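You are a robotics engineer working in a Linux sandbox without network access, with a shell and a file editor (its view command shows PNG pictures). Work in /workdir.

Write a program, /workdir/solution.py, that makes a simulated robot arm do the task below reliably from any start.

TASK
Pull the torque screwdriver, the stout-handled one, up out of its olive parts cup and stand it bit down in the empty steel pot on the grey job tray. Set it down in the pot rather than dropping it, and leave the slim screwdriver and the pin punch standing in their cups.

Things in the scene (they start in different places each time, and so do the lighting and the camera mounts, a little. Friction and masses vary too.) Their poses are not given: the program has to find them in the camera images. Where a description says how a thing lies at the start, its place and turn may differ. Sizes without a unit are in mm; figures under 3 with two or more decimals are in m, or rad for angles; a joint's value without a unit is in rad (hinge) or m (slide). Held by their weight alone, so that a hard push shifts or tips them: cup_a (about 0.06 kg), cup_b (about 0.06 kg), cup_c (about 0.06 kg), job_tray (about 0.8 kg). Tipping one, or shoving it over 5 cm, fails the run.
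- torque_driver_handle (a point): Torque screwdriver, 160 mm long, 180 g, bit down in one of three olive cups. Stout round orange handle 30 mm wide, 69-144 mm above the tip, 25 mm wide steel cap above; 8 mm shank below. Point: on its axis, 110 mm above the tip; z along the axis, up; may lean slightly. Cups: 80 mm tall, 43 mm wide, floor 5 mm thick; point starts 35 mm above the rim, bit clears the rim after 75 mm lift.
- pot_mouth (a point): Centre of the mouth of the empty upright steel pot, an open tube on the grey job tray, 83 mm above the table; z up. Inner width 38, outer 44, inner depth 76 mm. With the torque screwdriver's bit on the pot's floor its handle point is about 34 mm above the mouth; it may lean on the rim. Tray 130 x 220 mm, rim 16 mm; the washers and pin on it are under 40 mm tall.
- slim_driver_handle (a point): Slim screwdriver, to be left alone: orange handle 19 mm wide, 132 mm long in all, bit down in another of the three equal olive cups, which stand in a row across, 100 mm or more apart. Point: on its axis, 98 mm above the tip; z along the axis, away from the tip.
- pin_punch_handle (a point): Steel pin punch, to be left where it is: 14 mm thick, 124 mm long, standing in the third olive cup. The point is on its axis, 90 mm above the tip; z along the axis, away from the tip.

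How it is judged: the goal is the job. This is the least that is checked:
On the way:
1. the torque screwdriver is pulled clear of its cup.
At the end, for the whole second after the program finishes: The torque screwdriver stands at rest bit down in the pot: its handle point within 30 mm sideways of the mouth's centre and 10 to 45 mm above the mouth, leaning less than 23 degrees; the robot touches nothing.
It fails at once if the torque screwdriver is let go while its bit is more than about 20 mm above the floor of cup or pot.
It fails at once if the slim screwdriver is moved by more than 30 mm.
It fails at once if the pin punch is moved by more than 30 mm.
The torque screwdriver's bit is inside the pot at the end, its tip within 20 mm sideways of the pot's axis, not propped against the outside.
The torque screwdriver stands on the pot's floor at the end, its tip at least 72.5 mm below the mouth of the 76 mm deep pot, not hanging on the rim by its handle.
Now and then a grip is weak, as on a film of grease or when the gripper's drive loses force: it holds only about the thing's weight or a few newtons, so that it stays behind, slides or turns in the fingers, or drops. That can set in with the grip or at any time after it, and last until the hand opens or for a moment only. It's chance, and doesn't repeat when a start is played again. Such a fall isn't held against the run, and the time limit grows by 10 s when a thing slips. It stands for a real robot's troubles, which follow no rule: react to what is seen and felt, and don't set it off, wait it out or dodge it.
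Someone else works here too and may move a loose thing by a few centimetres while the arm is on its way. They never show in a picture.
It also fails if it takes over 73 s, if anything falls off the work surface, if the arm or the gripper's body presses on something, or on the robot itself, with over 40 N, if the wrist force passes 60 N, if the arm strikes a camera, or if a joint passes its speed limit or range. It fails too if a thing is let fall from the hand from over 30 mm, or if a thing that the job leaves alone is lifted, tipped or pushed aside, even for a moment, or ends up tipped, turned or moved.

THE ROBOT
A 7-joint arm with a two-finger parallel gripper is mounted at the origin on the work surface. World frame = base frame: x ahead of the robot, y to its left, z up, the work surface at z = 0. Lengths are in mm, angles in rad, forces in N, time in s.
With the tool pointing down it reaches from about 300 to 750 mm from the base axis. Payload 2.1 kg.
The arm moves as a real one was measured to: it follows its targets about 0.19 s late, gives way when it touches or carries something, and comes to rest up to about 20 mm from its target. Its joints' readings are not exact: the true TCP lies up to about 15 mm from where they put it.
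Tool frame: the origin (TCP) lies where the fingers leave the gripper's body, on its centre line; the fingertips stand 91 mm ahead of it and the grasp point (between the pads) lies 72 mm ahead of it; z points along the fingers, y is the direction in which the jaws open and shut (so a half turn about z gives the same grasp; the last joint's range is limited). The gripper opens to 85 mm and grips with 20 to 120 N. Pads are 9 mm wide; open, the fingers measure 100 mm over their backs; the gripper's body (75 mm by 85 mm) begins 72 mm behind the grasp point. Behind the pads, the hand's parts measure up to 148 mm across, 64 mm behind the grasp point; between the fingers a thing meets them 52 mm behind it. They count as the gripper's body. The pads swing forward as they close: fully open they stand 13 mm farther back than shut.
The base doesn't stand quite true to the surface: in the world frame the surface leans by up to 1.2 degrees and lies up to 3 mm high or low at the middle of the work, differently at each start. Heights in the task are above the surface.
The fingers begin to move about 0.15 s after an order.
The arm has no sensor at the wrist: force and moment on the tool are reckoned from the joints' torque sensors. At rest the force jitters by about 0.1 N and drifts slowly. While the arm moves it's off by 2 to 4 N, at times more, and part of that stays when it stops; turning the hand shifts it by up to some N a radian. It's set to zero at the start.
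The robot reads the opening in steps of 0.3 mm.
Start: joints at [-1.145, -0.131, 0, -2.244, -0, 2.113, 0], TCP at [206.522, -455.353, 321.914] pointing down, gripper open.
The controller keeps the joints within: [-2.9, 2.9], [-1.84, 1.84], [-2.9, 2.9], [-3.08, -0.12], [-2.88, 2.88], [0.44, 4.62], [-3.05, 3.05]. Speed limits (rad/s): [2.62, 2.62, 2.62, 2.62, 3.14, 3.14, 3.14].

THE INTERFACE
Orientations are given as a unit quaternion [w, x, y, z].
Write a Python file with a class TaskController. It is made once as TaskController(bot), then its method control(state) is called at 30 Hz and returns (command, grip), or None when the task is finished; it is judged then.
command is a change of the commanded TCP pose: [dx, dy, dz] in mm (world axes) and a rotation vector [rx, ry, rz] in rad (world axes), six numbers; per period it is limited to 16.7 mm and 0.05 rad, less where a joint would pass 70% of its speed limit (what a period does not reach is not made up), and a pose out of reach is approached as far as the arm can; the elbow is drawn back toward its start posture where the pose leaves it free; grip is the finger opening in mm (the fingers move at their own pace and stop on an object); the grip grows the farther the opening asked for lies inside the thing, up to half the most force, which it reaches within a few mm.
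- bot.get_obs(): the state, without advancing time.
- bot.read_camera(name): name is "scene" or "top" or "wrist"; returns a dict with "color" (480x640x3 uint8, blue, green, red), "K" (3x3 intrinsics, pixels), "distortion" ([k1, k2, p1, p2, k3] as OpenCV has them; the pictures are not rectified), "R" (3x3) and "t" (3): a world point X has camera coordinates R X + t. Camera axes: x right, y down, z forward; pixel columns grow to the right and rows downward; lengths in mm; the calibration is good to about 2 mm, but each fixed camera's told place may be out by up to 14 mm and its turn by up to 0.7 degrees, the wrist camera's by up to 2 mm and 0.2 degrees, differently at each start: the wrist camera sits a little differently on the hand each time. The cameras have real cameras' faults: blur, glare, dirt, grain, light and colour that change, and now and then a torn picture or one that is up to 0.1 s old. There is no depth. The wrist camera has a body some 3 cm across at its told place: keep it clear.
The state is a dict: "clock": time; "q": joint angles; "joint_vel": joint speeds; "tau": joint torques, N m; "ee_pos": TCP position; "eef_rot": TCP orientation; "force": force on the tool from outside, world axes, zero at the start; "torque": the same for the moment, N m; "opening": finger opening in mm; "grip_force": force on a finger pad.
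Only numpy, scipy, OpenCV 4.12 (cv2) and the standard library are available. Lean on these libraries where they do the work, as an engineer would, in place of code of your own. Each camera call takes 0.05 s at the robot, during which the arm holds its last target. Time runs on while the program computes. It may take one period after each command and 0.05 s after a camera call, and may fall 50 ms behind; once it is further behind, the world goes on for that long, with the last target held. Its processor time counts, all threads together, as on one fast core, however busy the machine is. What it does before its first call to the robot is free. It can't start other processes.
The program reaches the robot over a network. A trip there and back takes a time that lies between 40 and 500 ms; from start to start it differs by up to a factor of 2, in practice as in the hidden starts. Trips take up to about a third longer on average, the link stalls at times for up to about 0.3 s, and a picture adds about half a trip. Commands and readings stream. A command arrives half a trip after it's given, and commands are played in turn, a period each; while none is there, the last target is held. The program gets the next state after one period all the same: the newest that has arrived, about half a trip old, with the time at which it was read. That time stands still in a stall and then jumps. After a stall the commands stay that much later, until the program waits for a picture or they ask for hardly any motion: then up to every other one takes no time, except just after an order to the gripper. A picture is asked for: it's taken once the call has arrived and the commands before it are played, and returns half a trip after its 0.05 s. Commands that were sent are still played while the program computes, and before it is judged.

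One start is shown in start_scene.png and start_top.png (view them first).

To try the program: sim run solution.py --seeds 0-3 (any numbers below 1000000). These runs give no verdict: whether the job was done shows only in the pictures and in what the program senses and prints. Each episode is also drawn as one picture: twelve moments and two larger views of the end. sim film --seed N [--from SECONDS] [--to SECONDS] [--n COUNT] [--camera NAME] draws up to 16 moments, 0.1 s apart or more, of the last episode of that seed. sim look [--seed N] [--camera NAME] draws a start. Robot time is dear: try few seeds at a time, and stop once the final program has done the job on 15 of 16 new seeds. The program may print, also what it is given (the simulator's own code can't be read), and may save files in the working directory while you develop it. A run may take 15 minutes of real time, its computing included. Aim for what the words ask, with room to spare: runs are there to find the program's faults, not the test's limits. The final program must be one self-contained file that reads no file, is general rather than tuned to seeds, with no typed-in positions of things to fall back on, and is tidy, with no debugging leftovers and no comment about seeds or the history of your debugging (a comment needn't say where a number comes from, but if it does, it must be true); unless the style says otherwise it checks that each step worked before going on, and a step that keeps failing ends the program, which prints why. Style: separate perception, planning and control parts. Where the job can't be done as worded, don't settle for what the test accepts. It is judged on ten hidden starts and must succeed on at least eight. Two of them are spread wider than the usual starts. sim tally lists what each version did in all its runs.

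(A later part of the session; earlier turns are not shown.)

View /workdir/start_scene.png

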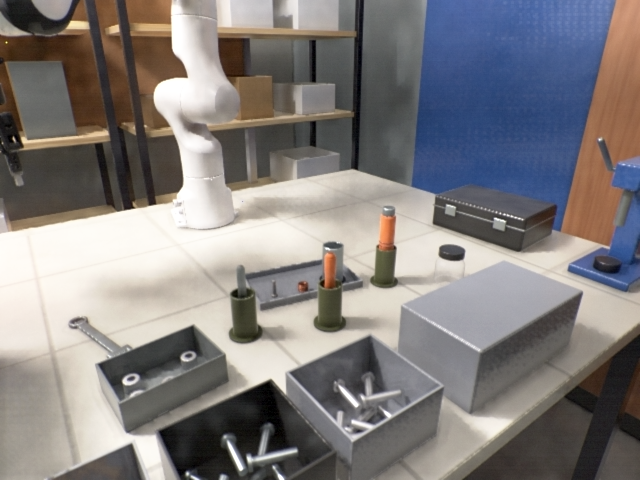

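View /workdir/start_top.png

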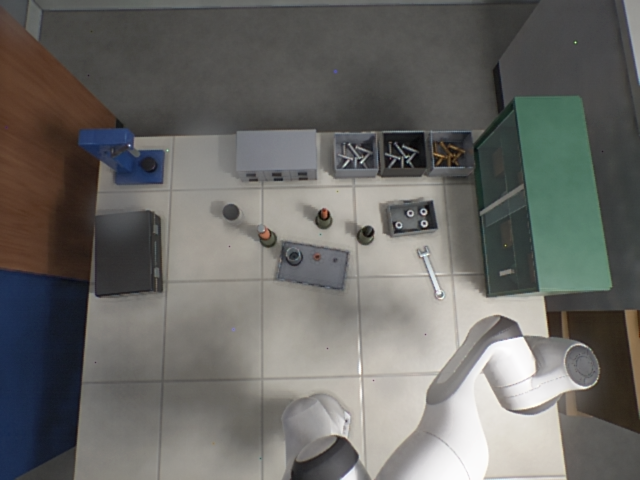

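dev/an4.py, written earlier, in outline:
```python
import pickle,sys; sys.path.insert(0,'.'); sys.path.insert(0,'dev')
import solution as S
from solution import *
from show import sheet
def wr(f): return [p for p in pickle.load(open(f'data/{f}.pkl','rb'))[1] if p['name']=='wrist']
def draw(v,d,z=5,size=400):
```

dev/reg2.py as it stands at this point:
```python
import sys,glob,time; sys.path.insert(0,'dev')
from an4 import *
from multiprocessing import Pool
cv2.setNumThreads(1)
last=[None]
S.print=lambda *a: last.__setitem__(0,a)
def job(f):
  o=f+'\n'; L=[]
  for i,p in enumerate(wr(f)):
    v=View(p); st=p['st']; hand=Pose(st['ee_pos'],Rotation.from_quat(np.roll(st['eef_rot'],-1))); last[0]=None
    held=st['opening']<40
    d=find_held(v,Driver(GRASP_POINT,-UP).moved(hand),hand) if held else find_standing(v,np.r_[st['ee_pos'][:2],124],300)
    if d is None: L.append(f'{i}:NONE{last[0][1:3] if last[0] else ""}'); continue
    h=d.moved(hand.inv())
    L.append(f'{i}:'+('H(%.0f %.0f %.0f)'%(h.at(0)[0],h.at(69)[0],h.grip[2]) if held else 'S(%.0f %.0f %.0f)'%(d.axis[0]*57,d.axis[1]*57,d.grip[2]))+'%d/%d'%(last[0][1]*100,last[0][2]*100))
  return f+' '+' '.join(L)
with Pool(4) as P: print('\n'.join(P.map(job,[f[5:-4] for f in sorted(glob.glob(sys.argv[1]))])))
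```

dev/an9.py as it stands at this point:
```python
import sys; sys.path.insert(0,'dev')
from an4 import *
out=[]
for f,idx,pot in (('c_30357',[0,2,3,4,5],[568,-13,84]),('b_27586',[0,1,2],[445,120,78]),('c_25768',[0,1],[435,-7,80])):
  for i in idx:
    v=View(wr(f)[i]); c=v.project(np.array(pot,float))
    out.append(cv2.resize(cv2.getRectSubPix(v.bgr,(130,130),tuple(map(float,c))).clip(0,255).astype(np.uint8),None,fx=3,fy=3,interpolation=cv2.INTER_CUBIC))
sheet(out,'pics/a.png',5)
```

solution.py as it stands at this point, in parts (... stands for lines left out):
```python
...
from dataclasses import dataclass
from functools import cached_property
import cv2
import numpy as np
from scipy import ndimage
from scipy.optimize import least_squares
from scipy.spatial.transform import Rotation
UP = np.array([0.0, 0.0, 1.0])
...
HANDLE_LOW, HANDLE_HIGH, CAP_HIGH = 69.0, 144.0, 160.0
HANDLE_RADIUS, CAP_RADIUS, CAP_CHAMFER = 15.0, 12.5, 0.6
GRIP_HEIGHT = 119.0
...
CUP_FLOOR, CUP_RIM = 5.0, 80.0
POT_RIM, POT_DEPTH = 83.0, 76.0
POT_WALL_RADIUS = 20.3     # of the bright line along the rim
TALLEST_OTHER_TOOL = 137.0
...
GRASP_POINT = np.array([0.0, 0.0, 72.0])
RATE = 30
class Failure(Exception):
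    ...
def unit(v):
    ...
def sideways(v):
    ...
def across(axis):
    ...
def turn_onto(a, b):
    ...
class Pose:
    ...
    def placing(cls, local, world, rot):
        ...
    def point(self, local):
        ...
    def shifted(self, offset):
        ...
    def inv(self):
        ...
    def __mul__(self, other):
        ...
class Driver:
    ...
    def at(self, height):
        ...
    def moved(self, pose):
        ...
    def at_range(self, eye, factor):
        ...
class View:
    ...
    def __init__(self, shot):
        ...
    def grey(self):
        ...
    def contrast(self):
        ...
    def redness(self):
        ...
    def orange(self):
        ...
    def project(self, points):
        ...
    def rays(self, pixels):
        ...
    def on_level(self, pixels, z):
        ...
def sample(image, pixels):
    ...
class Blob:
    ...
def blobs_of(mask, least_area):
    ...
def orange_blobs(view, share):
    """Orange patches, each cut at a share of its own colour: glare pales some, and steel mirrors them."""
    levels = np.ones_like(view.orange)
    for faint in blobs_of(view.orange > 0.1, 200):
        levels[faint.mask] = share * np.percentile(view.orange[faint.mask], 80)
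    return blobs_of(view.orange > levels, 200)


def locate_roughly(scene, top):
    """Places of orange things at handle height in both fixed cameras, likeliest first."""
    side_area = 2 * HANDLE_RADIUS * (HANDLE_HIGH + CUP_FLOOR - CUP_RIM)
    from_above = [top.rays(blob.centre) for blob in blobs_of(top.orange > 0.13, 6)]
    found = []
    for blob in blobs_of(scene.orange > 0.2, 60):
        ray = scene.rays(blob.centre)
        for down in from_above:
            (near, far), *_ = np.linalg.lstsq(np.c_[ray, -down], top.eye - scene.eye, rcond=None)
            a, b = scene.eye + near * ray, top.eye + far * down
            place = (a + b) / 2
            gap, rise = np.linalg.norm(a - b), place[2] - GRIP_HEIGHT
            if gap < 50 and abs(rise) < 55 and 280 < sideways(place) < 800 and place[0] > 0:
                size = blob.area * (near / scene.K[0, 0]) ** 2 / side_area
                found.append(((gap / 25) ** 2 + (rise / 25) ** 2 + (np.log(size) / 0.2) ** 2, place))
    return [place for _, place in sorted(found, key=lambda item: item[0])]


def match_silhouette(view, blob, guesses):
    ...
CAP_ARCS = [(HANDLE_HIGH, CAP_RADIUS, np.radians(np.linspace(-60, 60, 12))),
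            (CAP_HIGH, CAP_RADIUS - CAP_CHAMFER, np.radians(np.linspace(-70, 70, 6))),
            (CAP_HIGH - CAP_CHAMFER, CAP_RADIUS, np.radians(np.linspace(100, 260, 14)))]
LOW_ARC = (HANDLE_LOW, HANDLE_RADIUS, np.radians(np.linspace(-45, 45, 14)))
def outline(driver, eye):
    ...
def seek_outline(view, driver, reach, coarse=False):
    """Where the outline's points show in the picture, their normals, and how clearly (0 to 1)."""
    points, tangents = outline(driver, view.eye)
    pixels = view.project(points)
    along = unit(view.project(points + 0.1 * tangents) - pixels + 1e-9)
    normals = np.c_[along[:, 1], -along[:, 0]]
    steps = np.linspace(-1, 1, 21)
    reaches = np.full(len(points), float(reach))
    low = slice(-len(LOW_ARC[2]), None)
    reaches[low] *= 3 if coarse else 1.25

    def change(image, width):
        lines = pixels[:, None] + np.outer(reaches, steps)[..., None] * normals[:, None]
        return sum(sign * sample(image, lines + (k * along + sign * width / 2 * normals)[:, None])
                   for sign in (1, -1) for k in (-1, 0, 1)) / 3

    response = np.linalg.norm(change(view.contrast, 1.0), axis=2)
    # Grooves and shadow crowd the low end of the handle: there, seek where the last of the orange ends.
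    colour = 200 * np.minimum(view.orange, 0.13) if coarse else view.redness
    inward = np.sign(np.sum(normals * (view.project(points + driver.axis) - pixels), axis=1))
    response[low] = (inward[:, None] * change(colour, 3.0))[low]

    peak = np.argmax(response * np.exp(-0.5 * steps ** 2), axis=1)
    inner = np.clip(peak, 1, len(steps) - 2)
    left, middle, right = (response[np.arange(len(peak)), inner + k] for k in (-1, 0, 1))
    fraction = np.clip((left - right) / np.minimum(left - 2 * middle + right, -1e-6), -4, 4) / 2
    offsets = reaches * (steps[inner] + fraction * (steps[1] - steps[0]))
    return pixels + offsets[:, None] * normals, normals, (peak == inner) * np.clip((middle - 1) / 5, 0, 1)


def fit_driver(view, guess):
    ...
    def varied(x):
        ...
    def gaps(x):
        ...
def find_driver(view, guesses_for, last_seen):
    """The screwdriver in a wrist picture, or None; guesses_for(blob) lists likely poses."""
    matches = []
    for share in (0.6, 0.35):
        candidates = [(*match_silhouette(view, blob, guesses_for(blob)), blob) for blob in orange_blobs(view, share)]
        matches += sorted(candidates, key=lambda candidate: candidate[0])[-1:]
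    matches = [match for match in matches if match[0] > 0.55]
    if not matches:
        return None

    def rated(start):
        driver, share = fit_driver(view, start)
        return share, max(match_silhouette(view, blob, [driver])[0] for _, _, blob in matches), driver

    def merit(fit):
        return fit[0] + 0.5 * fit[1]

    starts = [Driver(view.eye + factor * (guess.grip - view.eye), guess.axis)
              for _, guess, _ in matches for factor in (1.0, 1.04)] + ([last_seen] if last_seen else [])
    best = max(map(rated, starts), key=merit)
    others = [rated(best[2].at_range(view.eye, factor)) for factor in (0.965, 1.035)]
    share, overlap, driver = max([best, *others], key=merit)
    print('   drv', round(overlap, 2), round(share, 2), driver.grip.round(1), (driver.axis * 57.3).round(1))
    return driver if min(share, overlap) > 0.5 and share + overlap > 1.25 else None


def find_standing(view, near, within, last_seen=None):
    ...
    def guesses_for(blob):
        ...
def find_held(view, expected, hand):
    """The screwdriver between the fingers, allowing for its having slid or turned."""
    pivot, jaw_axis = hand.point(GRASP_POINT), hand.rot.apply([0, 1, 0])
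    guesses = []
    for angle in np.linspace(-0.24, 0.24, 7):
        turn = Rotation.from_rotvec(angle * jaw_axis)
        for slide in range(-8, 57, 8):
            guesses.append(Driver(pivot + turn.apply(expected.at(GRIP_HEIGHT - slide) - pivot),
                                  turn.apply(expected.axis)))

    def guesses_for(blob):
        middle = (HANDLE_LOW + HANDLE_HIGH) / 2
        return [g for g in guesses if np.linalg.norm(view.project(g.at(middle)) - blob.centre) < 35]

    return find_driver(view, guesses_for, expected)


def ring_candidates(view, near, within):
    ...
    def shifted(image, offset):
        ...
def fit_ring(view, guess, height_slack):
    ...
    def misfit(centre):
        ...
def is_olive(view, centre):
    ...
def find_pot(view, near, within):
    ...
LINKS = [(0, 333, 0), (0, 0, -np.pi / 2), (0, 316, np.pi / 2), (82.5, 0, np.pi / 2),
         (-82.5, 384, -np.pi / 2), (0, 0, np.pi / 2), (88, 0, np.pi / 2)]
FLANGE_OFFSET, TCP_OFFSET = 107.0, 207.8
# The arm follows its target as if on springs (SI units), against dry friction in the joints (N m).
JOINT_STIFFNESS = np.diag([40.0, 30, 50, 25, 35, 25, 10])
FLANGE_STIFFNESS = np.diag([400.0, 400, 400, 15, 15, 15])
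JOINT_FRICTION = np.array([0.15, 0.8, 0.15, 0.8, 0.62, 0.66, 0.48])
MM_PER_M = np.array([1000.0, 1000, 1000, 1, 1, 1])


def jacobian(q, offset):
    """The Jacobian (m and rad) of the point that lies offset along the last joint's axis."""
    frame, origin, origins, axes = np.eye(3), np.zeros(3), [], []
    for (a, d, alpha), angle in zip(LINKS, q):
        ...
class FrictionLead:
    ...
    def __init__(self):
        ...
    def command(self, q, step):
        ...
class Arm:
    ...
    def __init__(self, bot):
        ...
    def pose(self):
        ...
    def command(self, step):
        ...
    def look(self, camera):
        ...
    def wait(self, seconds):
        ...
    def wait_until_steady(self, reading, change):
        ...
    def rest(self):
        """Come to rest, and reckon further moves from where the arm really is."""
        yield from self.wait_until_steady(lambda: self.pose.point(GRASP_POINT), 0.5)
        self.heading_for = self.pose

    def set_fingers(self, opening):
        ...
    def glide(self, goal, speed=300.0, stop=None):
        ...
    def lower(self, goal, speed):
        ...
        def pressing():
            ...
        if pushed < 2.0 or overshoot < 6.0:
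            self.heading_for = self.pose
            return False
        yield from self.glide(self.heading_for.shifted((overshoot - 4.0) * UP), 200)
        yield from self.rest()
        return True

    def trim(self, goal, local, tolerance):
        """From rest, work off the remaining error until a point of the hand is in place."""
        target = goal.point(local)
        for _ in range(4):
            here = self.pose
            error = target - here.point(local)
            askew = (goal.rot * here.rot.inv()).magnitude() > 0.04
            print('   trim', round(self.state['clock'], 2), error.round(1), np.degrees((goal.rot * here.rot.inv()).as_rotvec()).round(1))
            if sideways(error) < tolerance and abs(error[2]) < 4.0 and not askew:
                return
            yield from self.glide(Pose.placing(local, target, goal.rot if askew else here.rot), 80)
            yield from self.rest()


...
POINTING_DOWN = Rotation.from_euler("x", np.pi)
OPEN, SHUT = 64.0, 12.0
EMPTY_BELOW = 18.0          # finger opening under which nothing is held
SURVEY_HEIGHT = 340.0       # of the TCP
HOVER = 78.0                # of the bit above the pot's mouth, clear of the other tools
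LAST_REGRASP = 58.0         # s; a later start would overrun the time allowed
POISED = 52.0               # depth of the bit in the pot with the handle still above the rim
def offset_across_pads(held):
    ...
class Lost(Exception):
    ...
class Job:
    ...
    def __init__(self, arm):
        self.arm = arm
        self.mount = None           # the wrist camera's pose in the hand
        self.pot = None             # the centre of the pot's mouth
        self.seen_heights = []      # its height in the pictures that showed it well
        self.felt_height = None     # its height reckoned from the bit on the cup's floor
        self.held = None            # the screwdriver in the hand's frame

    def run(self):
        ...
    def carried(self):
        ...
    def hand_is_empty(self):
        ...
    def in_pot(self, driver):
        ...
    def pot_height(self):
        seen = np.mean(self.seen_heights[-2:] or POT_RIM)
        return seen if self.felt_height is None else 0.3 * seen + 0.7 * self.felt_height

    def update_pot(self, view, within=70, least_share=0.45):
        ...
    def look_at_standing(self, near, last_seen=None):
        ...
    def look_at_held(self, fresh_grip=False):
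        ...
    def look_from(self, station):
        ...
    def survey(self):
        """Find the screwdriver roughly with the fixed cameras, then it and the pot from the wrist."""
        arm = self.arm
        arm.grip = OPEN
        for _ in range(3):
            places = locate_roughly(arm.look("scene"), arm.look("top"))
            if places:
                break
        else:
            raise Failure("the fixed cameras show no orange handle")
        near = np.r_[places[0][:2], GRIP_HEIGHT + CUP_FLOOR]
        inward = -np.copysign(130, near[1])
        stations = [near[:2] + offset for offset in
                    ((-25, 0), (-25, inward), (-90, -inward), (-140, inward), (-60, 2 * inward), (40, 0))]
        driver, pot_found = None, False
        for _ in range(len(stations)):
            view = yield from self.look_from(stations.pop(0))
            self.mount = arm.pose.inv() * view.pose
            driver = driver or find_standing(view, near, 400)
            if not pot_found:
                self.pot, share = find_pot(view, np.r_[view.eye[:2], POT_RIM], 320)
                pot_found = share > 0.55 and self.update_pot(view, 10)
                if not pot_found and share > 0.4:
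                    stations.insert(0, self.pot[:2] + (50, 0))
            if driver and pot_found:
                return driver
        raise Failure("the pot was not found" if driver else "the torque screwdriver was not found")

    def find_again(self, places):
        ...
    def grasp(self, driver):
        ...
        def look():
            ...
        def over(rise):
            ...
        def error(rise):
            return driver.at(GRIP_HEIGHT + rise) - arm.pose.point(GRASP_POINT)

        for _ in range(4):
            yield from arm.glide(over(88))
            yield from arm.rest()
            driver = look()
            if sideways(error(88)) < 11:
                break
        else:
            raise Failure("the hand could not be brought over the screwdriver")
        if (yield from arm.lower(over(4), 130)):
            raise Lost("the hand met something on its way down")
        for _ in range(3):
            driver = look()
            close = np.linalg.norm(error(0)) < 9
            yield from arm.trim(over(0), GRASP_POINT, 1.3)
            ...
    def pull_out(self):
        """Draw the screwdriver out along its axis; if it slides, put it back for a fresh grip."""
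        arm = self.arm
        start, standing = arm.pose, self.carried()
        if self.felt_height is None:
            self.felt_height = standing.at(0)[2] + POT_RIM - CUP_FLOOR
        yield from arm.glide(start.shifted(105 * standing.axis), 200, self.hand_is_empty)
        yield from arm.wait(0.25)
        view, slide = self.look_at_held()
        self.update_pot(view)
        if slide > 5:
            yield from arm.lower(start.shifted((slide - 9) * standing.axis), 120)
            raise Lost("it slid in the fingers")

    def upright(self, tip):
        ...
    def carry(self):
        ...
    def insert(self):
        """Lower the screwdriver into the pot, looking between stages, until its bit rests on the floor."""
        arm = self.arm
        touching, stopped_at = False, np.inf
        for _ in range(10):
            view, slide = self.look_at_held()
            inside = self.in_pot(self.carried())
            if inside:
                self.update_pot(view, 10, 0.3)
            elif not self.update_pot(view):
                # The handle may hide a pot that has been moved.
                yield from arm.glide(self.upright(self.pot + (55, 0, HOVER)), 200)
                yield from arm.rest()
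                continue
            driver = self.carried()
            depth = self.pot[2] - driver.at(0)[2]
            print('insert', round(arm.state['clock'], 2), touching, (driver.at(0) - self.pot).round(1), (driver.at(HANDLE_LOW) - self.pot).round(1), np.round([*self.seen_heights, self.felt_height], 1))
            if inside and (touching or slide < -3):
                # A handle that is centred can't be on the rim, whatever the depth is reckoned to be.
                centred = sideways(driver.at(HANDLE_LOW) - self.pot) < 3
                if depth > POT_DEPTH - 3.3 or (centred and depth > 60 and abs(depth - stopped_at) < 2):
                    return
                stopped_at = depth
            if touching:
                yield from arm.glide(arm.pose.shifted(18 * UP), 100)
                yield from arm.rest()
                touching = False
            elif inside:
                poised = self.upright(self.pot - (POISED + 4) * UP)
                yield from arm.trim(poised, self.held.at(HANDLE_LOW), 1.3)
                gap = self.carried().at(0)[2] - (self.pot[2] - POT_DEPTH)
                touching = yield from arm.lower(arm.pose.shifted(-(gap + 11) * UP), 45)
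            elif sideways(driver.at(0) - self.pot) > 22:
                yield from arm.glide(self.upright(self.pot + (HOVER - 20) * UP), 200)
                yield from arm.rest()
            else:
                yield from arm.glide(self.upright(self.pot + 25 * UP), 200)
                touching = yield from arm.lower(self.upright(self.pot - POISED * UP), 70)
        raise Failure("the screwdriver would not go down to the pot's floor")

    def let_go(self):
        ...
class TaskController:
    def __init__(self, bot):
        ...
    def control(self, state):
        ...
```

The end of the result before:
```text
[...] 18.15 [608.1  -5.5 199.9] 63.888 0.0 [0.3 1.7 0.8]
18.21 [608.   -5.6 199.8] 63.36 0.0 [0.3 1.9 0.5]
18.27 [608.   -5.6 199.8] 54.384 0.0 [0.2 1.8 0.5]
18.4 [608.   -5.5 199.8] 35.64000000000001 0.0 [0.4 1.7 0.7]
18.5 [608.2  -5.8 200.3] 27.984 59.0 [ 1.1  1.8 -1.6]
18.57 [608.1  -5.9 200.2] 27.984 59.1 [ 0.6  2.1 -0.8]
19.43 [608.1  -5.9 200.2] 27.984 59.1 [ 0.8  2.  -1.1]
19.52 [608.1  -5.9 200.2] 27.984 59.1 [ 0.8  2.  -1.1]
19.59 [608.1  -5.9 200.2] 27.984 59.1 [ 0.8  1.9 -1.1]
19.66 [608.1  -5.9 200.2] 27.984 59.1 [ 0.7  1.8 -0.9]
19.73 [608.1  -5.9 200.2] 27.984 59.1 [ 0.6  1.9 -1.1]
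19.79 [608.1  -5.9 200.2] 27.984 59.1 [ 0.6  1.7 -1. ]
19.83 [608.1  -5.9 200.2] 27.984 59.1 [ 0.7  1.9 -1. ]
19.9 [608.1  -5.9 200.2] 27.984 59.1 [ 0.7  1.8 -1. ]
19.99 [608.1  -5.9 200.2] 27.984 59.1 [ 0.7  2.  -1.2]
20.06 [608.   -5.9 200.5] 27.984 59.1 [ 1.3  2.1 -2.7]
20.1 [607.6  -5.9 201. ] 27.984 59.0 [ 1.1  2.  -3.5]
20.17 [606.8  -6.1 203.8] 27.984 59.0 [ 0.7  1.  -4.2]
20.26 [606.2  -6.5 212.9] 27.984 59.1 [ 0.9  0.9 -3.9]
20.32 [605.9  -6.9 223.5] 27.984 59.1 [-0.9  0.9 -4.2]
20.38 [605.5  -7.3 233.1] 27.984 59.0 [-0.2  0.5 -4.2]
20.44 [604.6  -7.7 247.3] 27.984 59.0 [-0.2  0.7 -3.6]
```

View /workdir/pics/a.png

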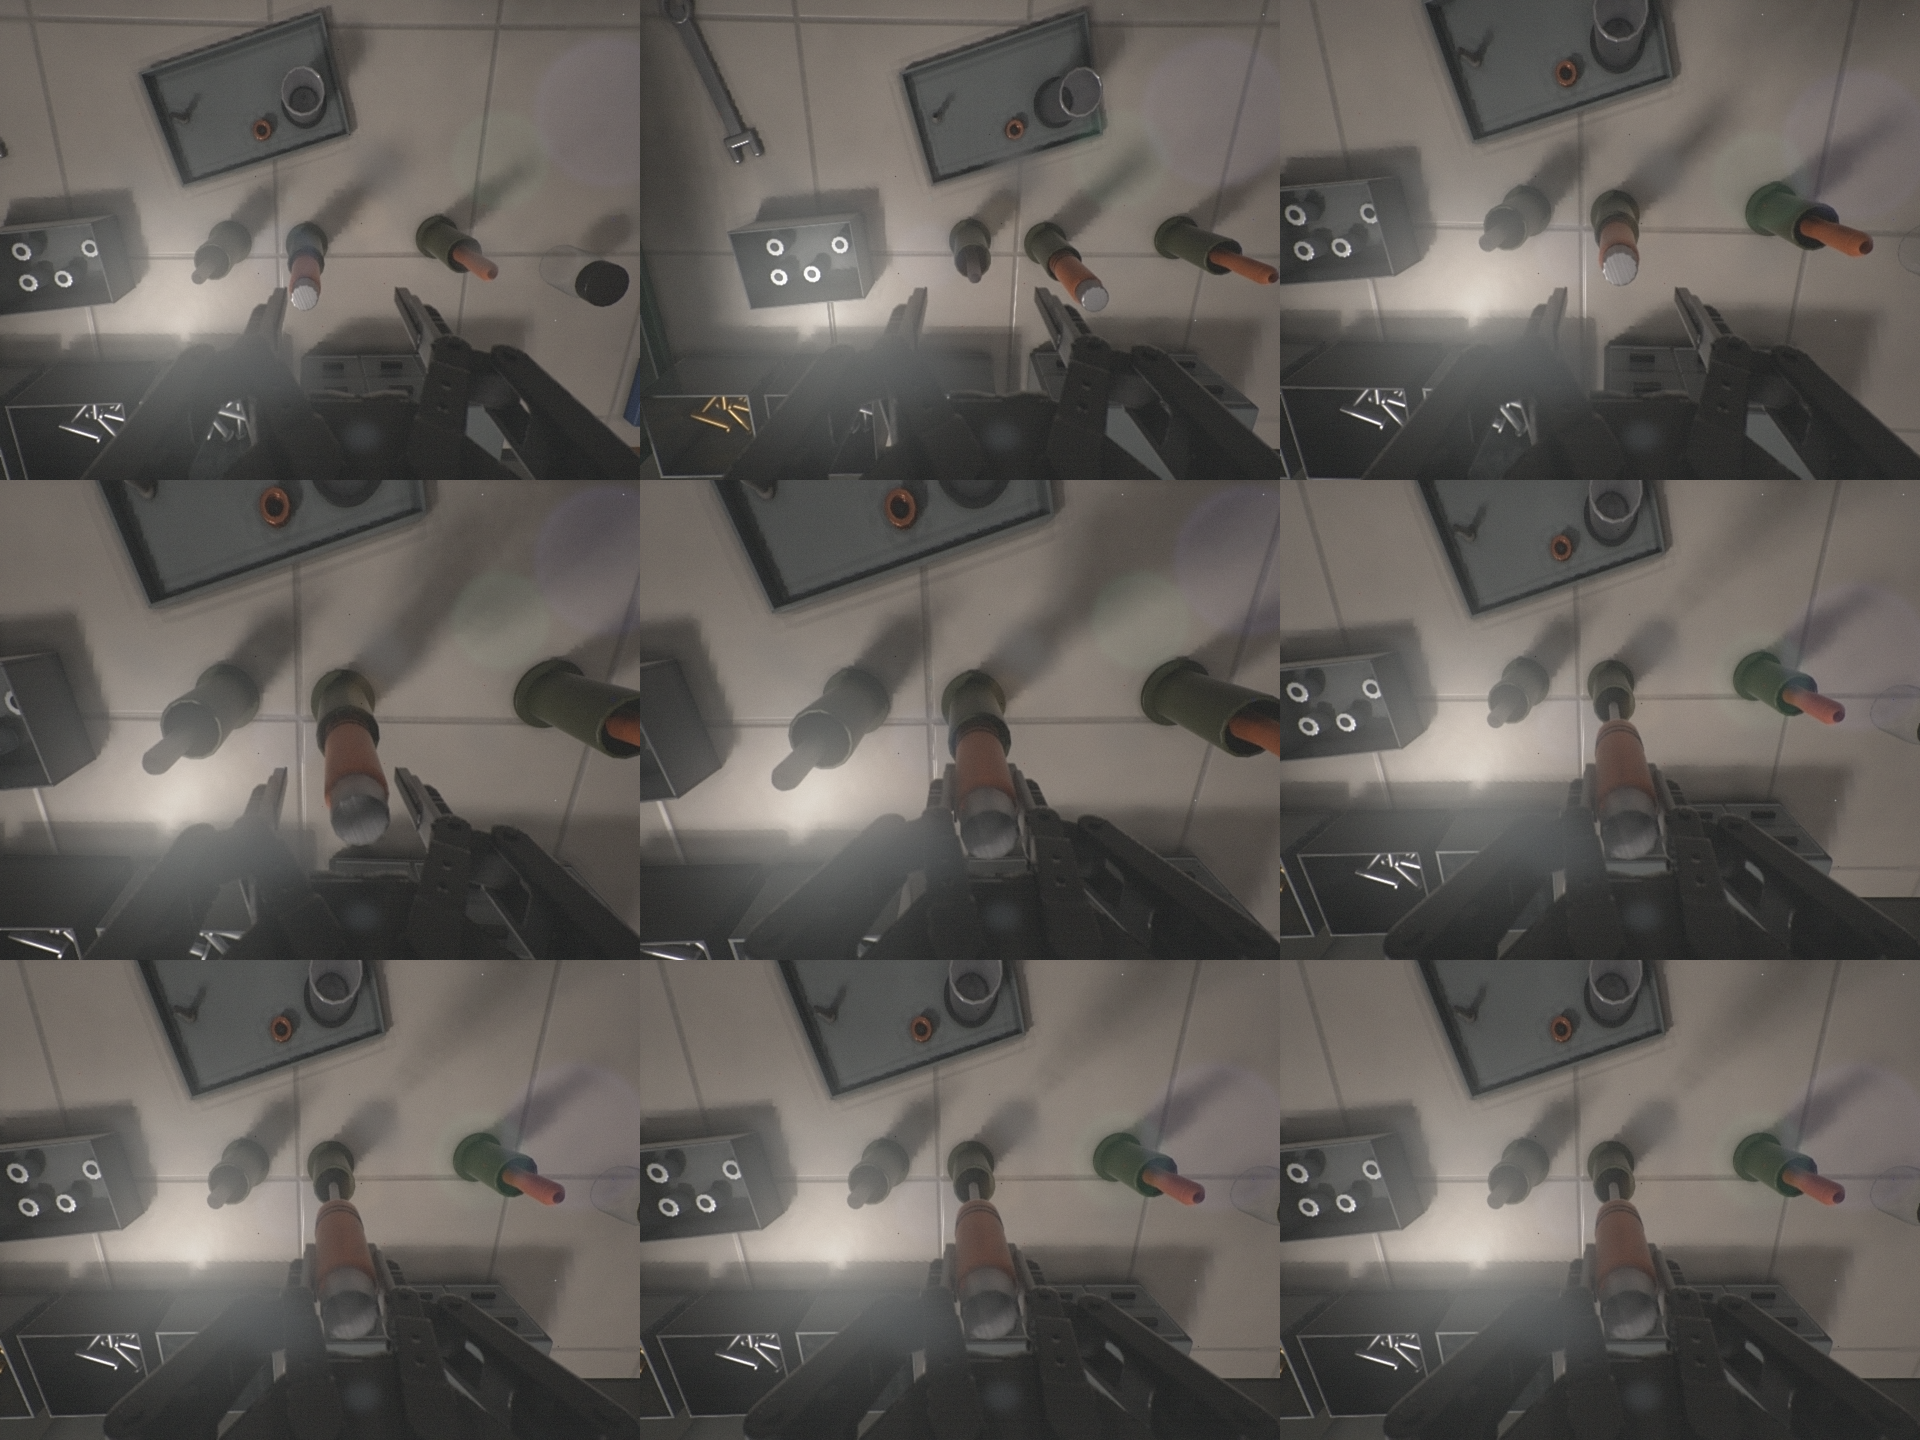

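```bash
cd /workdir; cat > dev/an14.py <<'E'
import sys; sys.path.insert(0,'dev')
from an4 import *
out=[]
f=sys.argv[1]
for i in map(int,sys.argv[2].split(',')):
    p=wr(f)[i]; v=View(p); c=(330,285); st=p['st']; hand=Pose(st['ee_pos'],Rotation.from_quat(np.roll(st['eef_rot'],-1)))
    fd=S.fit_driver; R=[]
    def spy(v,g):
        r=fd(v,g); R.append(r); return r
    S.fit_driver=spy
    d=find_held(v,Driver(GRASP_POINT,-UP).moved(hand),hand) if st['opening']<40 else find_standing(v,np.r_[st['ee_pos'][:2],124],90)
    S.fit_driver=fd; print(i,d is not None,[(round(r[1],2),r[0].grip.round(0),(r[0].axis[:2]*57).round(0)) for r in R])
    jet=lambda x:cv2.applyColorMap(x.clip(0,255).astype(np.uint8),cv2.COLORMAP_JET)
    im=cv2.resize((v.bgr*1.4).clip(0,255).astype(np.uint8)[200:380,270:390],None,fx=3,fy=3,interpolation=cv2.INTER_CUBIC)
    if R:
      for q in v.project(outline(d or max(R,key=lambda r:r[1])[0],v.eye)[0]): cv2.circle(im,tuple(((q-[270,200]+.5)*3).astype(int)),1,(0,255,0),-1)
    out.append(np.hstack([im,cv2.resize(jet((v.orange[200:380,270:390]+.05)*800),None,fx=3,fy=3)]))
sheet(out,'pics/a.png',3)
E
python3 dev/an14.py f_29807 0,1,2,3,4,5 | sed 's/np.float64//g;s/array//g'
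```

View /workdir/pics/a.png

```text
0 False []
1 False []
2 True [((0.74), ([614.,  -7., 126.]), ([-4.,  1.])), ((0.75), ([614.,  -7., 126.]), ([-4.,  1.])), ((0.74), ([614.,  -7., 126.]), ([-4.,  1.])), ((0.75), ([614.,  -7., 126.]), ([-4.,  1.])), ((0.75), ([614.,  -6., 126.]), ([-4.,  1.])), ((0.75), ([614.,  -7., 126.]), ([-4.,  1.]))]
3 True [((0.63), ([614.,  -4., 130.]), ([-5.,  0.])), ((0.64), ([614.,  -4., 129.]), ([-6.,  0.])), ((0.63), ([614.,  -4., 130.]), ([-6.,  0.])), ((0.63), ([614.,  -4., 129.]), ([-5.,  0.])), ((0.62), ([611.,  -4., 134.]), ([-7., -1.])), ((0.61), ([614.,  -4., 129.]), ([-5.,  0.]))]
4 True [((0.38), ([625.,  -2., 107.]), ([ 2., -2.])), ((0.42), ([625.,  -2., 107.]), ([ 2., -2.])), ((0.38), ([625.,  -2., 107.]), ([ 2., -2.])), ((0.42), ([625.,  -2., 107.]), ([ 2., -2.])), ((0.61), ([615.,  -5., 129.]), ([-6., -2.])), ((0.59), ([615.,  -5., 129.]), ([-6., -2.])), ((0.59), ([616.,  -5., 129.]), ([-6., -2.]))]
5 False [((0.44), ([614.,  -6., 212.]), ([ 4., -1.])), ((0.45), ([615.,  -6., 210.]), ([ 4., -1.])), ((0.44), ([614.,  -6., 212.]), ([ 4., -1.])), ((0.45), ([615.,  -6., 210.]), ([ 4., -1.])), ((0.69), ([598., -10., 238.]), ([-2., -0.])), ((0.69), ([598., -10., 238.]), ([-2., -0.])), ((0.69), ([598., -10., 238.]), ([-2., -0.]))]
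```

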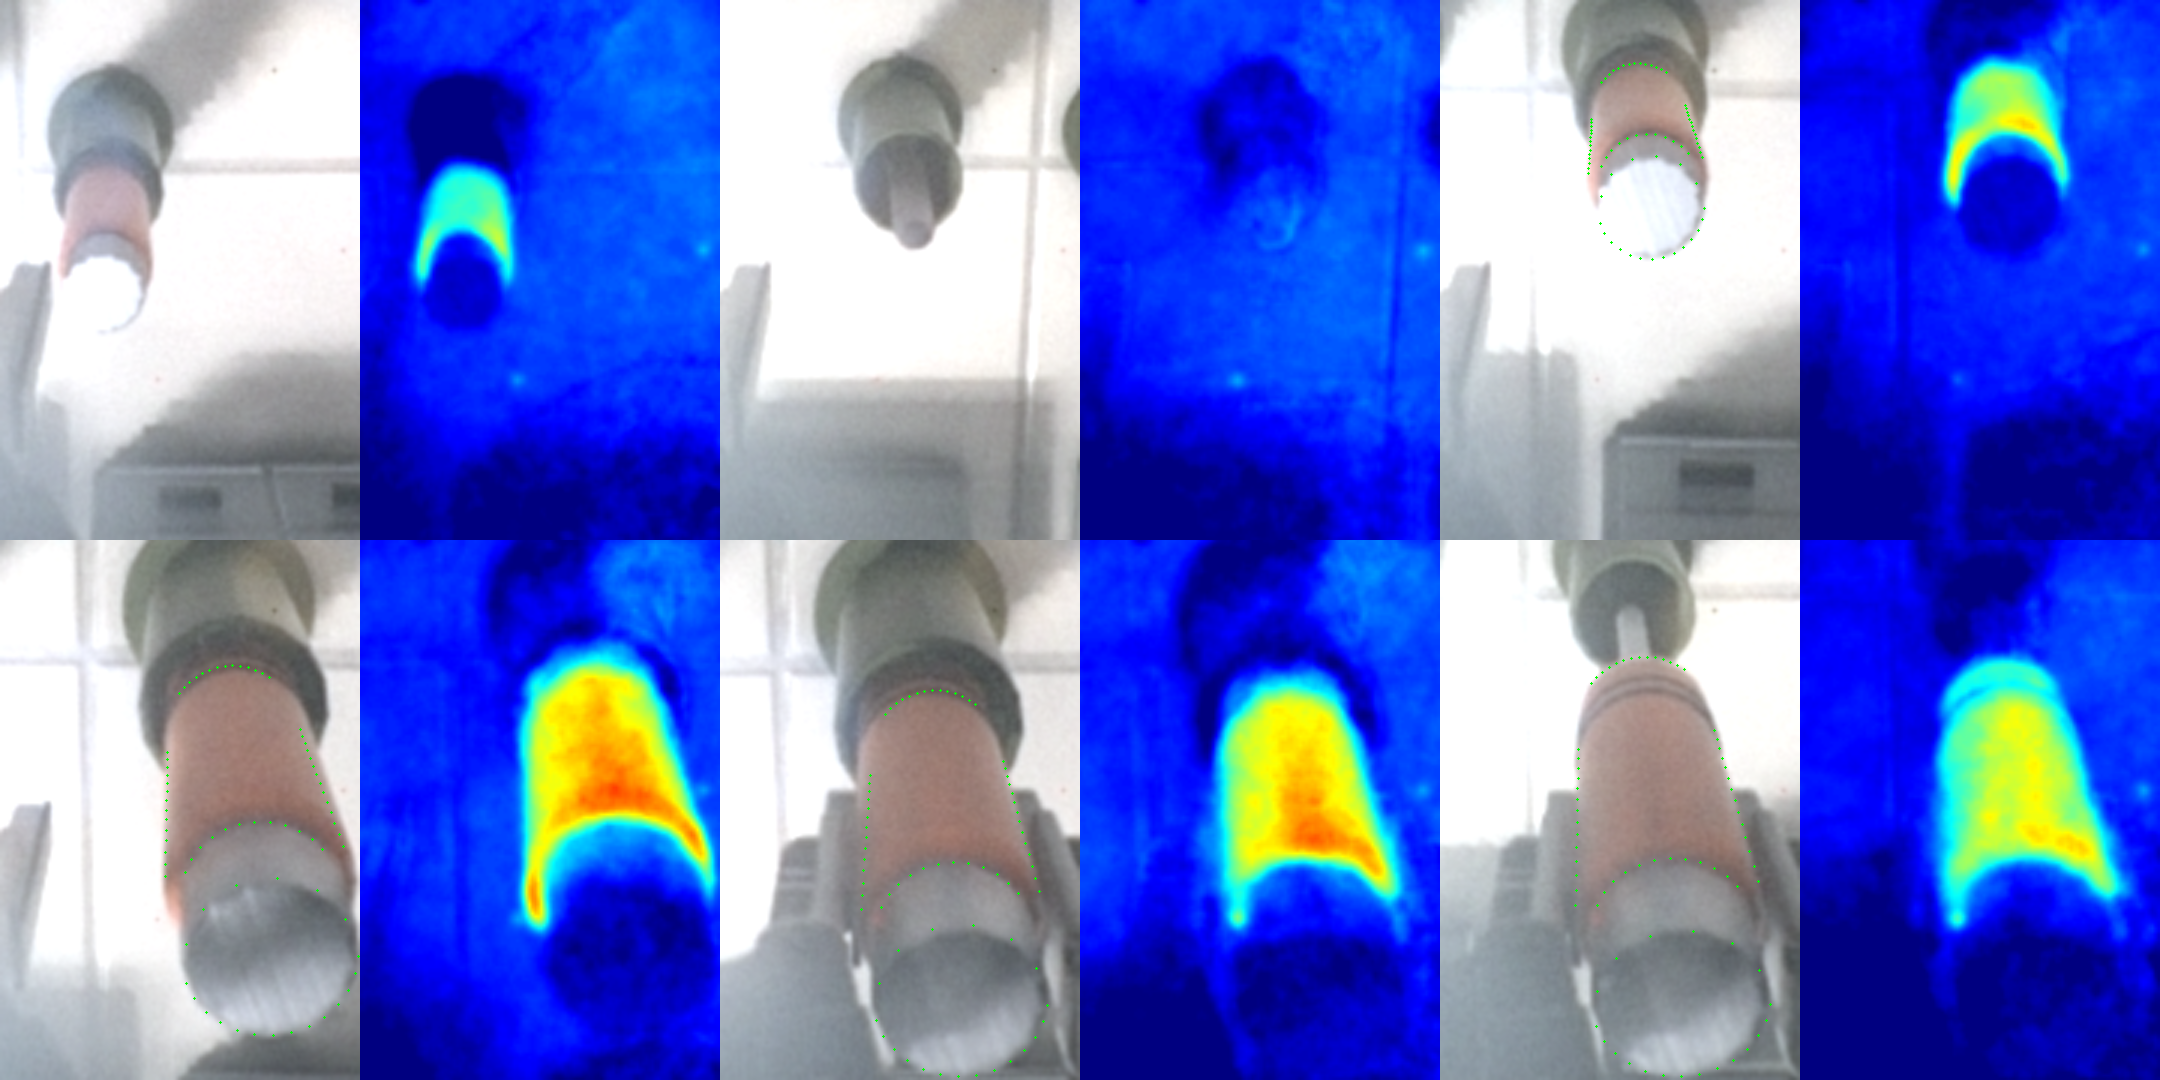

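```bash
cd /workdir; python3 - <<'E'
s=open('solution.py').read()
def rep(a,b):
    global s
    assert s.count(a)==1,a
    s=s.replace(a,b)
def between(a,b,new):
    global s
    i=s.index(a); j=s.index(b,i); s=s[:i]+new+s[j:]
rep('''    for faint in blobs_of(view.orange > 0.1, 200):
        levels[faint.mask] = share * np.percentile(view.orange[faint.mask], 80)
''','''    for core in sorted(blobs_of(view.orange > 0.08, 100), key=lambda blob: blob.area):
        around = cv2.dilate(core.mask.view(np.uint8), np.ones((15, 15))).view(bool)
        levels[around] = max(share * np.percentile(view.orange[core.mask], 80), 0.045)
''')
rep('''    colour = 200 * np.minimum(view.orange, 0.13) if coarse else view.redness
''','''    colour = view.redness
    if coarse:
        body = view.project(points[low] + 35 * driver.axis)
        ceiling = np.clip(0.45 * np.median(sample(view.orange, body[None])), 0.05, 0.13)
        colour = np.minimum(view.orange, ceiling) * (25 / ceiling)
''')
rep('''    if not matches:
        return None
''','''    if not matches and not last_seen:
        return None
''')
rep("return share, max(match_silhouette(view, blob, [driver])[0] for _, _, blob in matches), driver","return share, max((match_silhouette(view, blob, [driver])[0] for *_, blob in matches), default=0.0), driver")
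rep("    return driver if min(share, overlap) > 0.5 and share + overlap > 1.25 else None",'''    tracked = last_seen and np.linalg.norm(driver.grip - last_seen.grip) < 10 and share > 0.6
    return driver if tracked or (share > 0.5 and share + overlap > 1.28) else None''')
rep('''        return seen if self.felt_height is None else 0.3 * seen + 0.7 * self.felt_height
''','''        if self.cup_floor is None:
            return seen
        # The table leans, so the cup's floor tells less the farther away it is.
        trust = 0.8 / (1 + (sideways(self.cup_floor - self.pot) / 250) ** 2)
        return seen + trust * (self.cup_floor[2] + POT_RIM - CUP_FLOOR - seen)
''')
rep("        self.felt_height = None     # its height reckoned from the bit on the cup's floor\n","        self.cup_floor = None       # where the bit stood when the screwdriver was first gripped\n")
rep('''        if self.felt_height is None:
            self.felt_height = standing.at(0)[2] + POT_RIM - CUP_FLOOR
''','''        if self.cup_floor is None:
            self.cup_floor = standing.at(0)
''')
rep("np.round([*self.seen_heights, self.felt_height], 1)","np.round([*self.seen_heights, self.cup_floor[2] + 78], 1)")
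rep("def trim(self, goal, local, tolerance):","def trim(self, goal, local):")
rep("if sideways(error) < tolerance and abs(error[2]) < 4.0 and not askew:","if np.all(np.abs(error) < TRIM_TOLERANCE) and not askew:")
rep("MM_PER_M = ","TRIM_TOLERANCE = np.array([1.4, 2.0, 4.0])\nMM_PER_M = ")
rep("GRASP_POINT, 1.3)","GRASP_POINT)"); rep("self.held.at(HANDLE_LOW), 1.3)","self.held.at(HANDLE_LOW))")
rep("def locate_roughly(scene, top):","def locate_roughly(scene, top, level):")
rep("top.orange > 0.13","top.orange > 0.65 * level"); rep("scene.orange > 0.2,","scene.orange > level,")
rep('''        for _ in range(3):
            places = locate_roughly(arm.look("scene"), arm.look("top"))''','''        for level in (0.2, 0.12, 0.08):
            places = locate_roughly(arm.look("scene"), arm.look("top"), level)''')
open('solution.py','w').write(s)
E
python3 dev/reg2.py 'data/[b-z]*_?????.pkl' | sed 's/np.float64//g'
cat > dev/an15.py <<'E'
import sys,glob; sys.path.insert(0,'dev')
from an4 import *
for f in sorted(glob.glob('data/[cdfs]*_?????.pkl')):
    log,pics=pickle.load(open(f,'rb')); g=next((l['ee_pos'] for l in log if l['opening']<40),None)
    a,b=View(pics[0]),View(pics[1])
    print(f,[[(p-g)[:2].round().astype(int).tolist() for p in locate_roughly(a,b,l)[:2]] for l in (.2,.12,.08)])
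E
python3 dev/an15.py
```

```text
b_26848 0:S(-1 -0 121)81/88 1:S(-1 -0 122)86/86 2:S(-1 0 127)89/84 3:H(0 1 75)90/82 4:H(0 0 74)84/86 5:H(-0 -0 74)86/83 6:H(-0 -0 74)87/82 7:H(-1 0 74)87/83 8:H(1 0 74)84/79 9:S(-3 -0 132)81/79
b_27586 0:S(-0 1 119)79/89 1:S(-0 1 118)77/86 2:S(-1 1 124)79/84 3:H(9 5 85)77/78 4:H(9 5 85)74/77 5:H(7 3 83)77/77 6:H(7 4 84)81/78 7:H(7 3 83)80/79 8:H(8 4 85)80/70 9:S(-2 -7 123)71/87 10:S(-1 -6 115)78/80 11:S(-3 -6 125)85/73 12:S(-3 -7 126)85/78 13:H(-0 1 74)88/77 14:H(-1 0 74)80/82 15:S(-2 3 117)82/74 16:S(-3 2 117)83/79
b_30476 0:S(0 1 126)84/95 1:S(1 1 125)77/94 2:S(0 1 127)84/89 3:H(3 1 69)82/90 4:H(1 -1 69)82/85 5:H(0 -1 69)84/91 6:H(1 -1 69)83/92 7:S(-7 -2 122)64/87 8:S(-8 -2 131)76/93 9:S(-8 -2 130)85/87 10:H(5 2 87)79/88 11:H(2 0 87)80/93 12:S(1 -2 128)81/91 13:S(0 -2 128)74/89 14:S(0 -2 129)82/92 15:S(0 -2 130)88/91 16:H(0 0 72)85/92 17:H(-0 -0 72)86/94
c_25768 0:S(2 1 114)83/89 1:S(2 2 119)85/89 2:S(1 1 118)80/90 3:S(0 1 128)87/89 4:S(0 1 128)88/89 5:H(2 0 69)85/86 6:H(1 -1 69)81/84 7:H(1 -1 69)82/87 8:H(1 -1 69)82/90 9:S(-7 -3 130)81/92
c_29162 0:S(-0 -0 119)89/82 1:S(-1 -0 132)88/75 2:S(-2 -0 133)89/72 3:S(-0 -0 129)93/69 4:H(0 -0 73)85/69 5:H(-1 -1 72)89/76 6:H(-1 -2 71)85/80 7:H(-1 -2 71)87/78 8:H(0 -1 72)87/74 9:S(-5 3 124)91/77
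c_29412 0:S(-0 -1 128)79/92 1:S(-0 -1 128)79/93 2:S(-1 -1 131)84/88 3:H(1 0 73)85/87 4:H(0 -0 73)85/88 5:H(-1 -1 74)89/88 6:H(-0 -1 74)87/90 7:S(-4 2 129)80/93
c_29800 0:S(0 1 124)85/92 1:S(0 1 124)76/78 2:S(1 0 131)90/86 3:H(1 0 73)89/87 4:H(-1 -1 71)89/83 5:H(-3 -1 72)89/86 6:H(-2 -1 73)89/86 7:S(-6 -4 134)79/92
c_30357 0:S(0 1 122)80/90 1:S(2 -1 114)87/91 2:NONE((0.66), (0.73)) 3:S(2 0 121)87/85 4:S(-1 1 126)70/92 5:S(0 1 123)80/93 6:S(0 1 124)82/93 7:S(0 1 126)89/87 8:H(0 -1 71)80/89 9:H(-2 -2 71)81/90 10:H(-1 -2 71)83/90 11:H(-1 -2 71)83/85 12:S(1 -4 126)87/93
c_32282 0:S(1 0 127)82/94 1:S(1 0 128)80/96 2:S(0 -0 130)87/89 3:H(1 1 72)85/89 4:H(0 -0 73)83/87 5:H(-0 -1 73)85/93 6:H(-0 -0 73)86/93 7:S(1 0 129)84/94
d_25629 0:S(-1 0 123)86/87 1:S(-0 1 120)82/90 2:S(-1 1 126)86/90 3:H(2 1 69)87/86 4:H(1 0 68)88/88 5:H(1 0 69)86/88 6:H(2 1 71)87/87 7:S(-6 -1 124)83/89
d_27215 0:S(-0 1 118)83/91 1:S(-1 1 125)77/90 2:S(-2 1 128)83/86 3:H(-1 -1 71)76/79 4:H(-2 -2 72)81/87 5:H(-2 -2 72)78/89 6:H(-2 -2 72)78/85 7:S(-1 -4 128)87/92
d_27237 0:S(1 0 120)82/91 1:S(1 3 113)89/86 2:S(2 0 122)83/90 3:S(1 0 126)90/81 4:H(2 -0 69)83/81 5:H(1 -1 68)84/82 6:H(0 -2 68)85/84 7:H(1 -1 68)84/89 8:S(-3 -1 124)90/92
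d_27692 0:S(-0 1 120)87/94 1:S(-2 -0 126)82/87 2:S(-1 1 124)83/85 3:S(-1 1 129)92/90 4:H(-1 -2 71)85/85 5:H(-2 -3 69)90/85 6:H(-2 -3 70)89/85 7:H(-2 -3 70)89/92 8:S(-3 3 127)88/92
d_28604 0:S(-0 0 128)79/89 1:S(0 1 127)80/90 2:S(1 1 126)90/91 3:H(3 0 68)82/86 4:H(3 -0 69)79/86 5:H(1 -1 70)82/91 6:H(1 -1 70)81/90 7:H(1 -1 70)80/92 8:H(2 -0 70)80/89 9:H(1 -1 70)80/91 10:H(2 -1 70)81/89 11:H(1 -1 70)80/92 12:H(2 -1 70)80/90
d_30257 0:S(-0 1 113)85/87 1:S(-1 2 122)83/83 2:S(-2 2 131)89/78 3:H(-0 -2 70)79/81 4:H(-1 -3 70)85/72 5:H(-3 -3 71)84/80 6:H(-1 -4 67)83/87 7:S(-6 0 125)88/82
d_30261 0:S(0 1 119)82/86 1:S(-0 2 124)82/84 2:S(-0 2 128)88/82 3:H(0 -1 65)80/83 4:H(-1 -2 65)81/84 5:H(-1 -3 66)81/86 6:H(-1 -3 65)81/84 7:S(-6 2 124)83/85
d_31663 0:S(0 0 116)77/87 1:S(-0 1 121)75/81 2:S(-1 0 125)80/68 3:H(-13 -8 65)82/79 4:H(-15 -9 65)78/82 5:H(-16 -11 60)81/81 6:H(-15 -9 66)82/80 7:S(-0 -0 126)86/90
e_28604 0:S(-0 0 128)79/89 1:S(0 0 126)78/92 2:S(-0 0 129)86/90 3:H(0 -1 72)81/92 4:H(4 1 71)79/84 5:H(3 1 72)82/89 6:H(1 -0 72)81/90 7:H(2 1 72)80/88 8:S(1 -7 124)85/88
e_30257 0:S(-0 1 113)85/87 1:S(-1 1 126)80/83 2:S(-2 2 131)88/79 3:H(-1 -1 69)86/81 4:H(-1 -1 77)83/81 5:H(-2 -1 70)85/75 6:H(-2 -2 69)86/83 7:H(-1 -2 67)84/83 8:S(-3 -1 122)89/79
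e_31663 0:S(0 0 116)77/87 1:S(1 1 115)71/83 2:S(-1 0 125)81/68 3:H(-14 -10 63)80/74 4:H(-12 -7 68)78/83 5:H(-13 -8 69)76/79 6:H(-14 -8 70)80/81 7:H(-13 -8 70)78/80 8:S(-6 2 123)83/87
f_24908 0:S(2 1 119)82/83 1:S(1 -1 124)86/91 2:NONE((0.62), (0.5)) 3:S(1 3 124)82/89 4:S(2 2 120)83/84 5:S(0 2 132)83/86 6:H(1 -1 70)84/84 7:H(4 1 69)82/79 8:H(2 -0 69)77/76 9:H(1 -1 68)77/85 10:H(1 -1 68)77/76 11:S(3 -3 121)87/86
f_25094 0:S(2 2 114)79/87 1:S(2 1 119)78/83 2:S(1 1 122)81/78 3:H(2 0 70)81/82 4:H(4 1 69)76/91 5:H(3 0 70)76/81 6:H(2 0 70)80/86 7:H(4 1 70)80/85 8:S(-4 -4 120)82/75
f_25679 0:S(1 2 125)86/91 1:S(1 3 125)82/87 2:S(0 2 126)85/87 3:S(-0 2 130)88/87 4:H(1 -0 70)83/87 5:H(2 1 70)85/86 6:H(1 -0 70)83/83 7:H(1 -0 69)82/85 8:H(1 -0 69)80/85 9:S(2 -2 123)90/89
f_25842 0:NONE((0.69), (0.54)) 1:S(1 -2 118)92/90 2:S(-1 0 126)83/74 3:S(-1 0 131)87/76 4:S(-2 0 135)89/68 5:H(-4 -4 59)86/74 6:H(-2 -3 60)88/78 7:H(-4 -4 62)87/79 8:H(-3 -3 65)85/81 9:H(-2 -3 64)83/78 10:S(-1 -0 119)88/76
f_27112 0:S(-1 1 126)86/95 1:S(-2 1 127)81/87 2:S(-1 1 126)90/75 3:H(-2 -2 72)86/83 4:H(-1 -1 72)88/90 5:H(-3 -2 73)89/83 6:H(-3 -2 72)89/90 7:H(-2 -2 71)88/85 8:S(-1 -4 121)88/89
f_29554 0:S(1 -0 115)81/87 1:NONE((0.68), (0.47)) 2:S(1 1 115)80/86 3:S(1 0 119)85/79 4:H(1 0 73)85/80 5:H(3 2 73)81/84 6:H(2 1 72)79/77 7:H(2 -0 70)81/86 8:H(3 0 70)80/83 9:H(2 -0 71)81/84 10:H(3 1 70)80/82 11:S(-1 5 132)82/87
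f_29807 0:S(-4 1 117)87/76 1:S(-1 1 125)85/89 2:S(-3 1 126)84/75 3:S(-1 1 130)86/68 4:H(-5 -2 72)85/63 5:H(-11 -6 69)85/68 6:H(-12 -7 68)80/68 7:H(-12 -7 69)83/67 8:H(-12 -7 69)83/69
f_30785 0:S(-1 1 121)77/90 1:S(-1 2 125)78/88 2:S(-0 2 125)87/81 3:H(-1 -2 69)83/83 4:H(1 -1 73)80/85 5:H(1 -1 69)78/85 6:H(0 -1 69)78/87 7:H(0 -1 69)81/86 8:S(1 -3 123)87/89
s1_28093 0:S(-1 1 130)81/91 1:S(-1 1 128)77/90 2:S(-1 0 130)85/83 3:H(-1 -2 71)81/87 4:H(-2 -3 98)78/86 5:S(-6 2 131)81/85 6:S(-6 2 130)79/86 7:S(-6 2 130)87/75 8:H(0 0 74)82/80 9:H(-1 0 74)82/87 10:H(-1 -0 74)86/88 11:H(-2 -1 74)83/91 12:H(-2 -1 74)83/90 13:S(-1 -3 128)88/92
s2_32173 0:S(-1 2 129)79/93 1:S(-2 1 130)87/91 2:S(-0 2 127)81/89 3:S(-1 2 129)85/85 4:H(1 -1 72)82/91 5:H(-4 -0 184)85/76 6:S(-1 2 129)82/92 7:S(-1 2 129)79/89 8:S(-1 2 131)84/88 9:H(0 -1 71)83/91 10:H(2 0 70)84/88 11:H(1 -1 70)80/88 12:H(1 -0 73)80/84 13:H(2 -0 71)80/87 14:S(1 -2 127)85/92
s3_31386 0:S(3 2 112)83/84 1:NONE 2:S(2 2 115)79/83 3:S(2 1 123)88/73 4:H(3 1 73)85/78 5:H(6 3 71)84/83 6:H(4 3 74)84/75 7:H(7 -1 101)75/72 8:H(5 -1 105)78/79 9:S(-13 3 119)77/74
s4_26358 0:S(-0 0 111)91/76 1:S(1 1 115)91/70 2:S(1 1 119)90/72 3:H(-12 -7 71)83/70 4:H(-10 -6 71)87/72 5:NONE(0.0, (0.48)) 6:NONE((0.64), (0.62)) 7:NONE 8:NONE 9:NONE 10:NONE 11:NONE((0.64), (0.57)) 12:NONE 13:NONE 14:NONE 15:NONE 16:NONE((0.65), (0.62)) 17:NONE 18:NONE 19:NONE 20:NONE 21:S(-16 2 121)67/62 22:NONE 23:NONE 24:NONE 25:NONE 26:NONE((0.67), (0.58))
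data/c_25768.pkl [[[-14, 1], [8, 260]], [[-13, 1], [8, 260]], [[-13, 1], [8, 260]]]
data/c_29162.pkl [[[-16, 1], [20, -152]], [[-16, 1], [21, -152]], [[-16, 1], [-478, -535]]]
data/c_29412.pkl [[[-12, -5], [142, -358]], [[-11, -6], [142, -358]], [[-11, -6], [142, -358]]]
data/c_29800.pkl [[[-21, 0], [-61, -329]], [[-20, 0], [35, -35]], [[-19, 0], [35, -34]]]
data/c_30357.pkl [[[-8, -6], [163, -205]], [[-8, -6], [163, -204]], [[-7, -6], [-382, -544]]]
data/c_32282.pkl [[[-13, 3], [106, -260]], [[-12, 4], [106, -260]], [[-10, 2], [-416, -572]]]
data/d_25629.pkl [[[5, 208]], [[-33, 5], [5, 209]], [[-32, 4], [5, 209]]]
data/d_27215.pkl [[[-9, 1], [44, -226]], [[-9, 1], [44, -226]], [[-9, 1], [44, -226]]]
data/d_27237.pkl [[[-12, 4], [54, -98]], [[-11, 4], [-479, -545]], [[-11, 3], [54, -98]]]
data/d_27692.pkl [[[-17, 14], [92, 254]], [[-16, 13], [92, 255]], [[-14, 14], [-36, 10]]]
data/d_28604.pkl [[[-28, 21], [-92, 309]], [[-27, 20], [-92, 309]], [[-27, 20], [-513, -238]]]
data/d_30257.pkl [[[-26, 14], [56, -63]], [[-26, 13], [-82, 201]], [[-23, 13], [-82, 201]]]
data/d_30261.pkl [[[-18, -3], [2, -213]], [[-18, -2], [71, -65]], [[-17, -2], [70, -64]]]
data/d_31663.pkl [[[-15, 12], [70, -46]], [[-15, 12], [-78, 269]], [[-14, 11], [-78, 269]]]
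data/f_24908.pkl [[[-32, 7], [12, 206]], [[-43, 13], [10, 206]], [[3, 211], [-53, 17]]]
data/f_25094.pkl [[[-27, 3], [-106, -136]], [[-26, 2], [-106, -136]], [[18, -21], [38, -81]]]
data/f_25679.pkl [[[-18, 6], [141, 153]], [[-17, 5], [141, 153]], [[-16, 5], [142, 153]]]
data/f_25842.pkl [[[-47, 51], [-36, 13]], [[-4, 8], [-35, 19]], [[69, -34], [-468, -357]]]
data/f_27112.pkl [[[-27, 13], [-2, 117]], [[-26, 12], [-2, 117]], [[-26, 12], [-2, 117]]]
data/f_29554.pkl [[[-22, 23], [141, 254]], [[-21, 22], [142, 254]], [[49, 12], [-21, 22]]]
data/f_29807.pkl [[[-15, 21], [-21, 204]], [[-15, 22], [-21, 204]], [[-15, 22], [-22, 204]]]
data/f_30785.pkl [[[-17, 4], [-153, -243]], [[-17, 4], [-153, -243]], [[-17, 4], [-153, -243]]]
data/s1_28093.pkl [[[-14, 12], [-102, 178]], [[-13, 12], [-102, 178]], [[-13, 12], [-105, 175]]]
data/s2_32173.pkl [[[-14, 0], [37, 282]], [[-14, 0], [37, 282]], [[-14, -1], [37, 283]]]
data/s3_31386.pkl [[[-14, 6], [-47, -252]], [[-14, 5], [-46, -252]], [[-15, 5], [61, -67]]]
data/s4_26358.pkl [[[-18, -6], [-89, -430]], [[-18, -6], [-89, -431]], [[-126, -411], [-89, -430]]]
```

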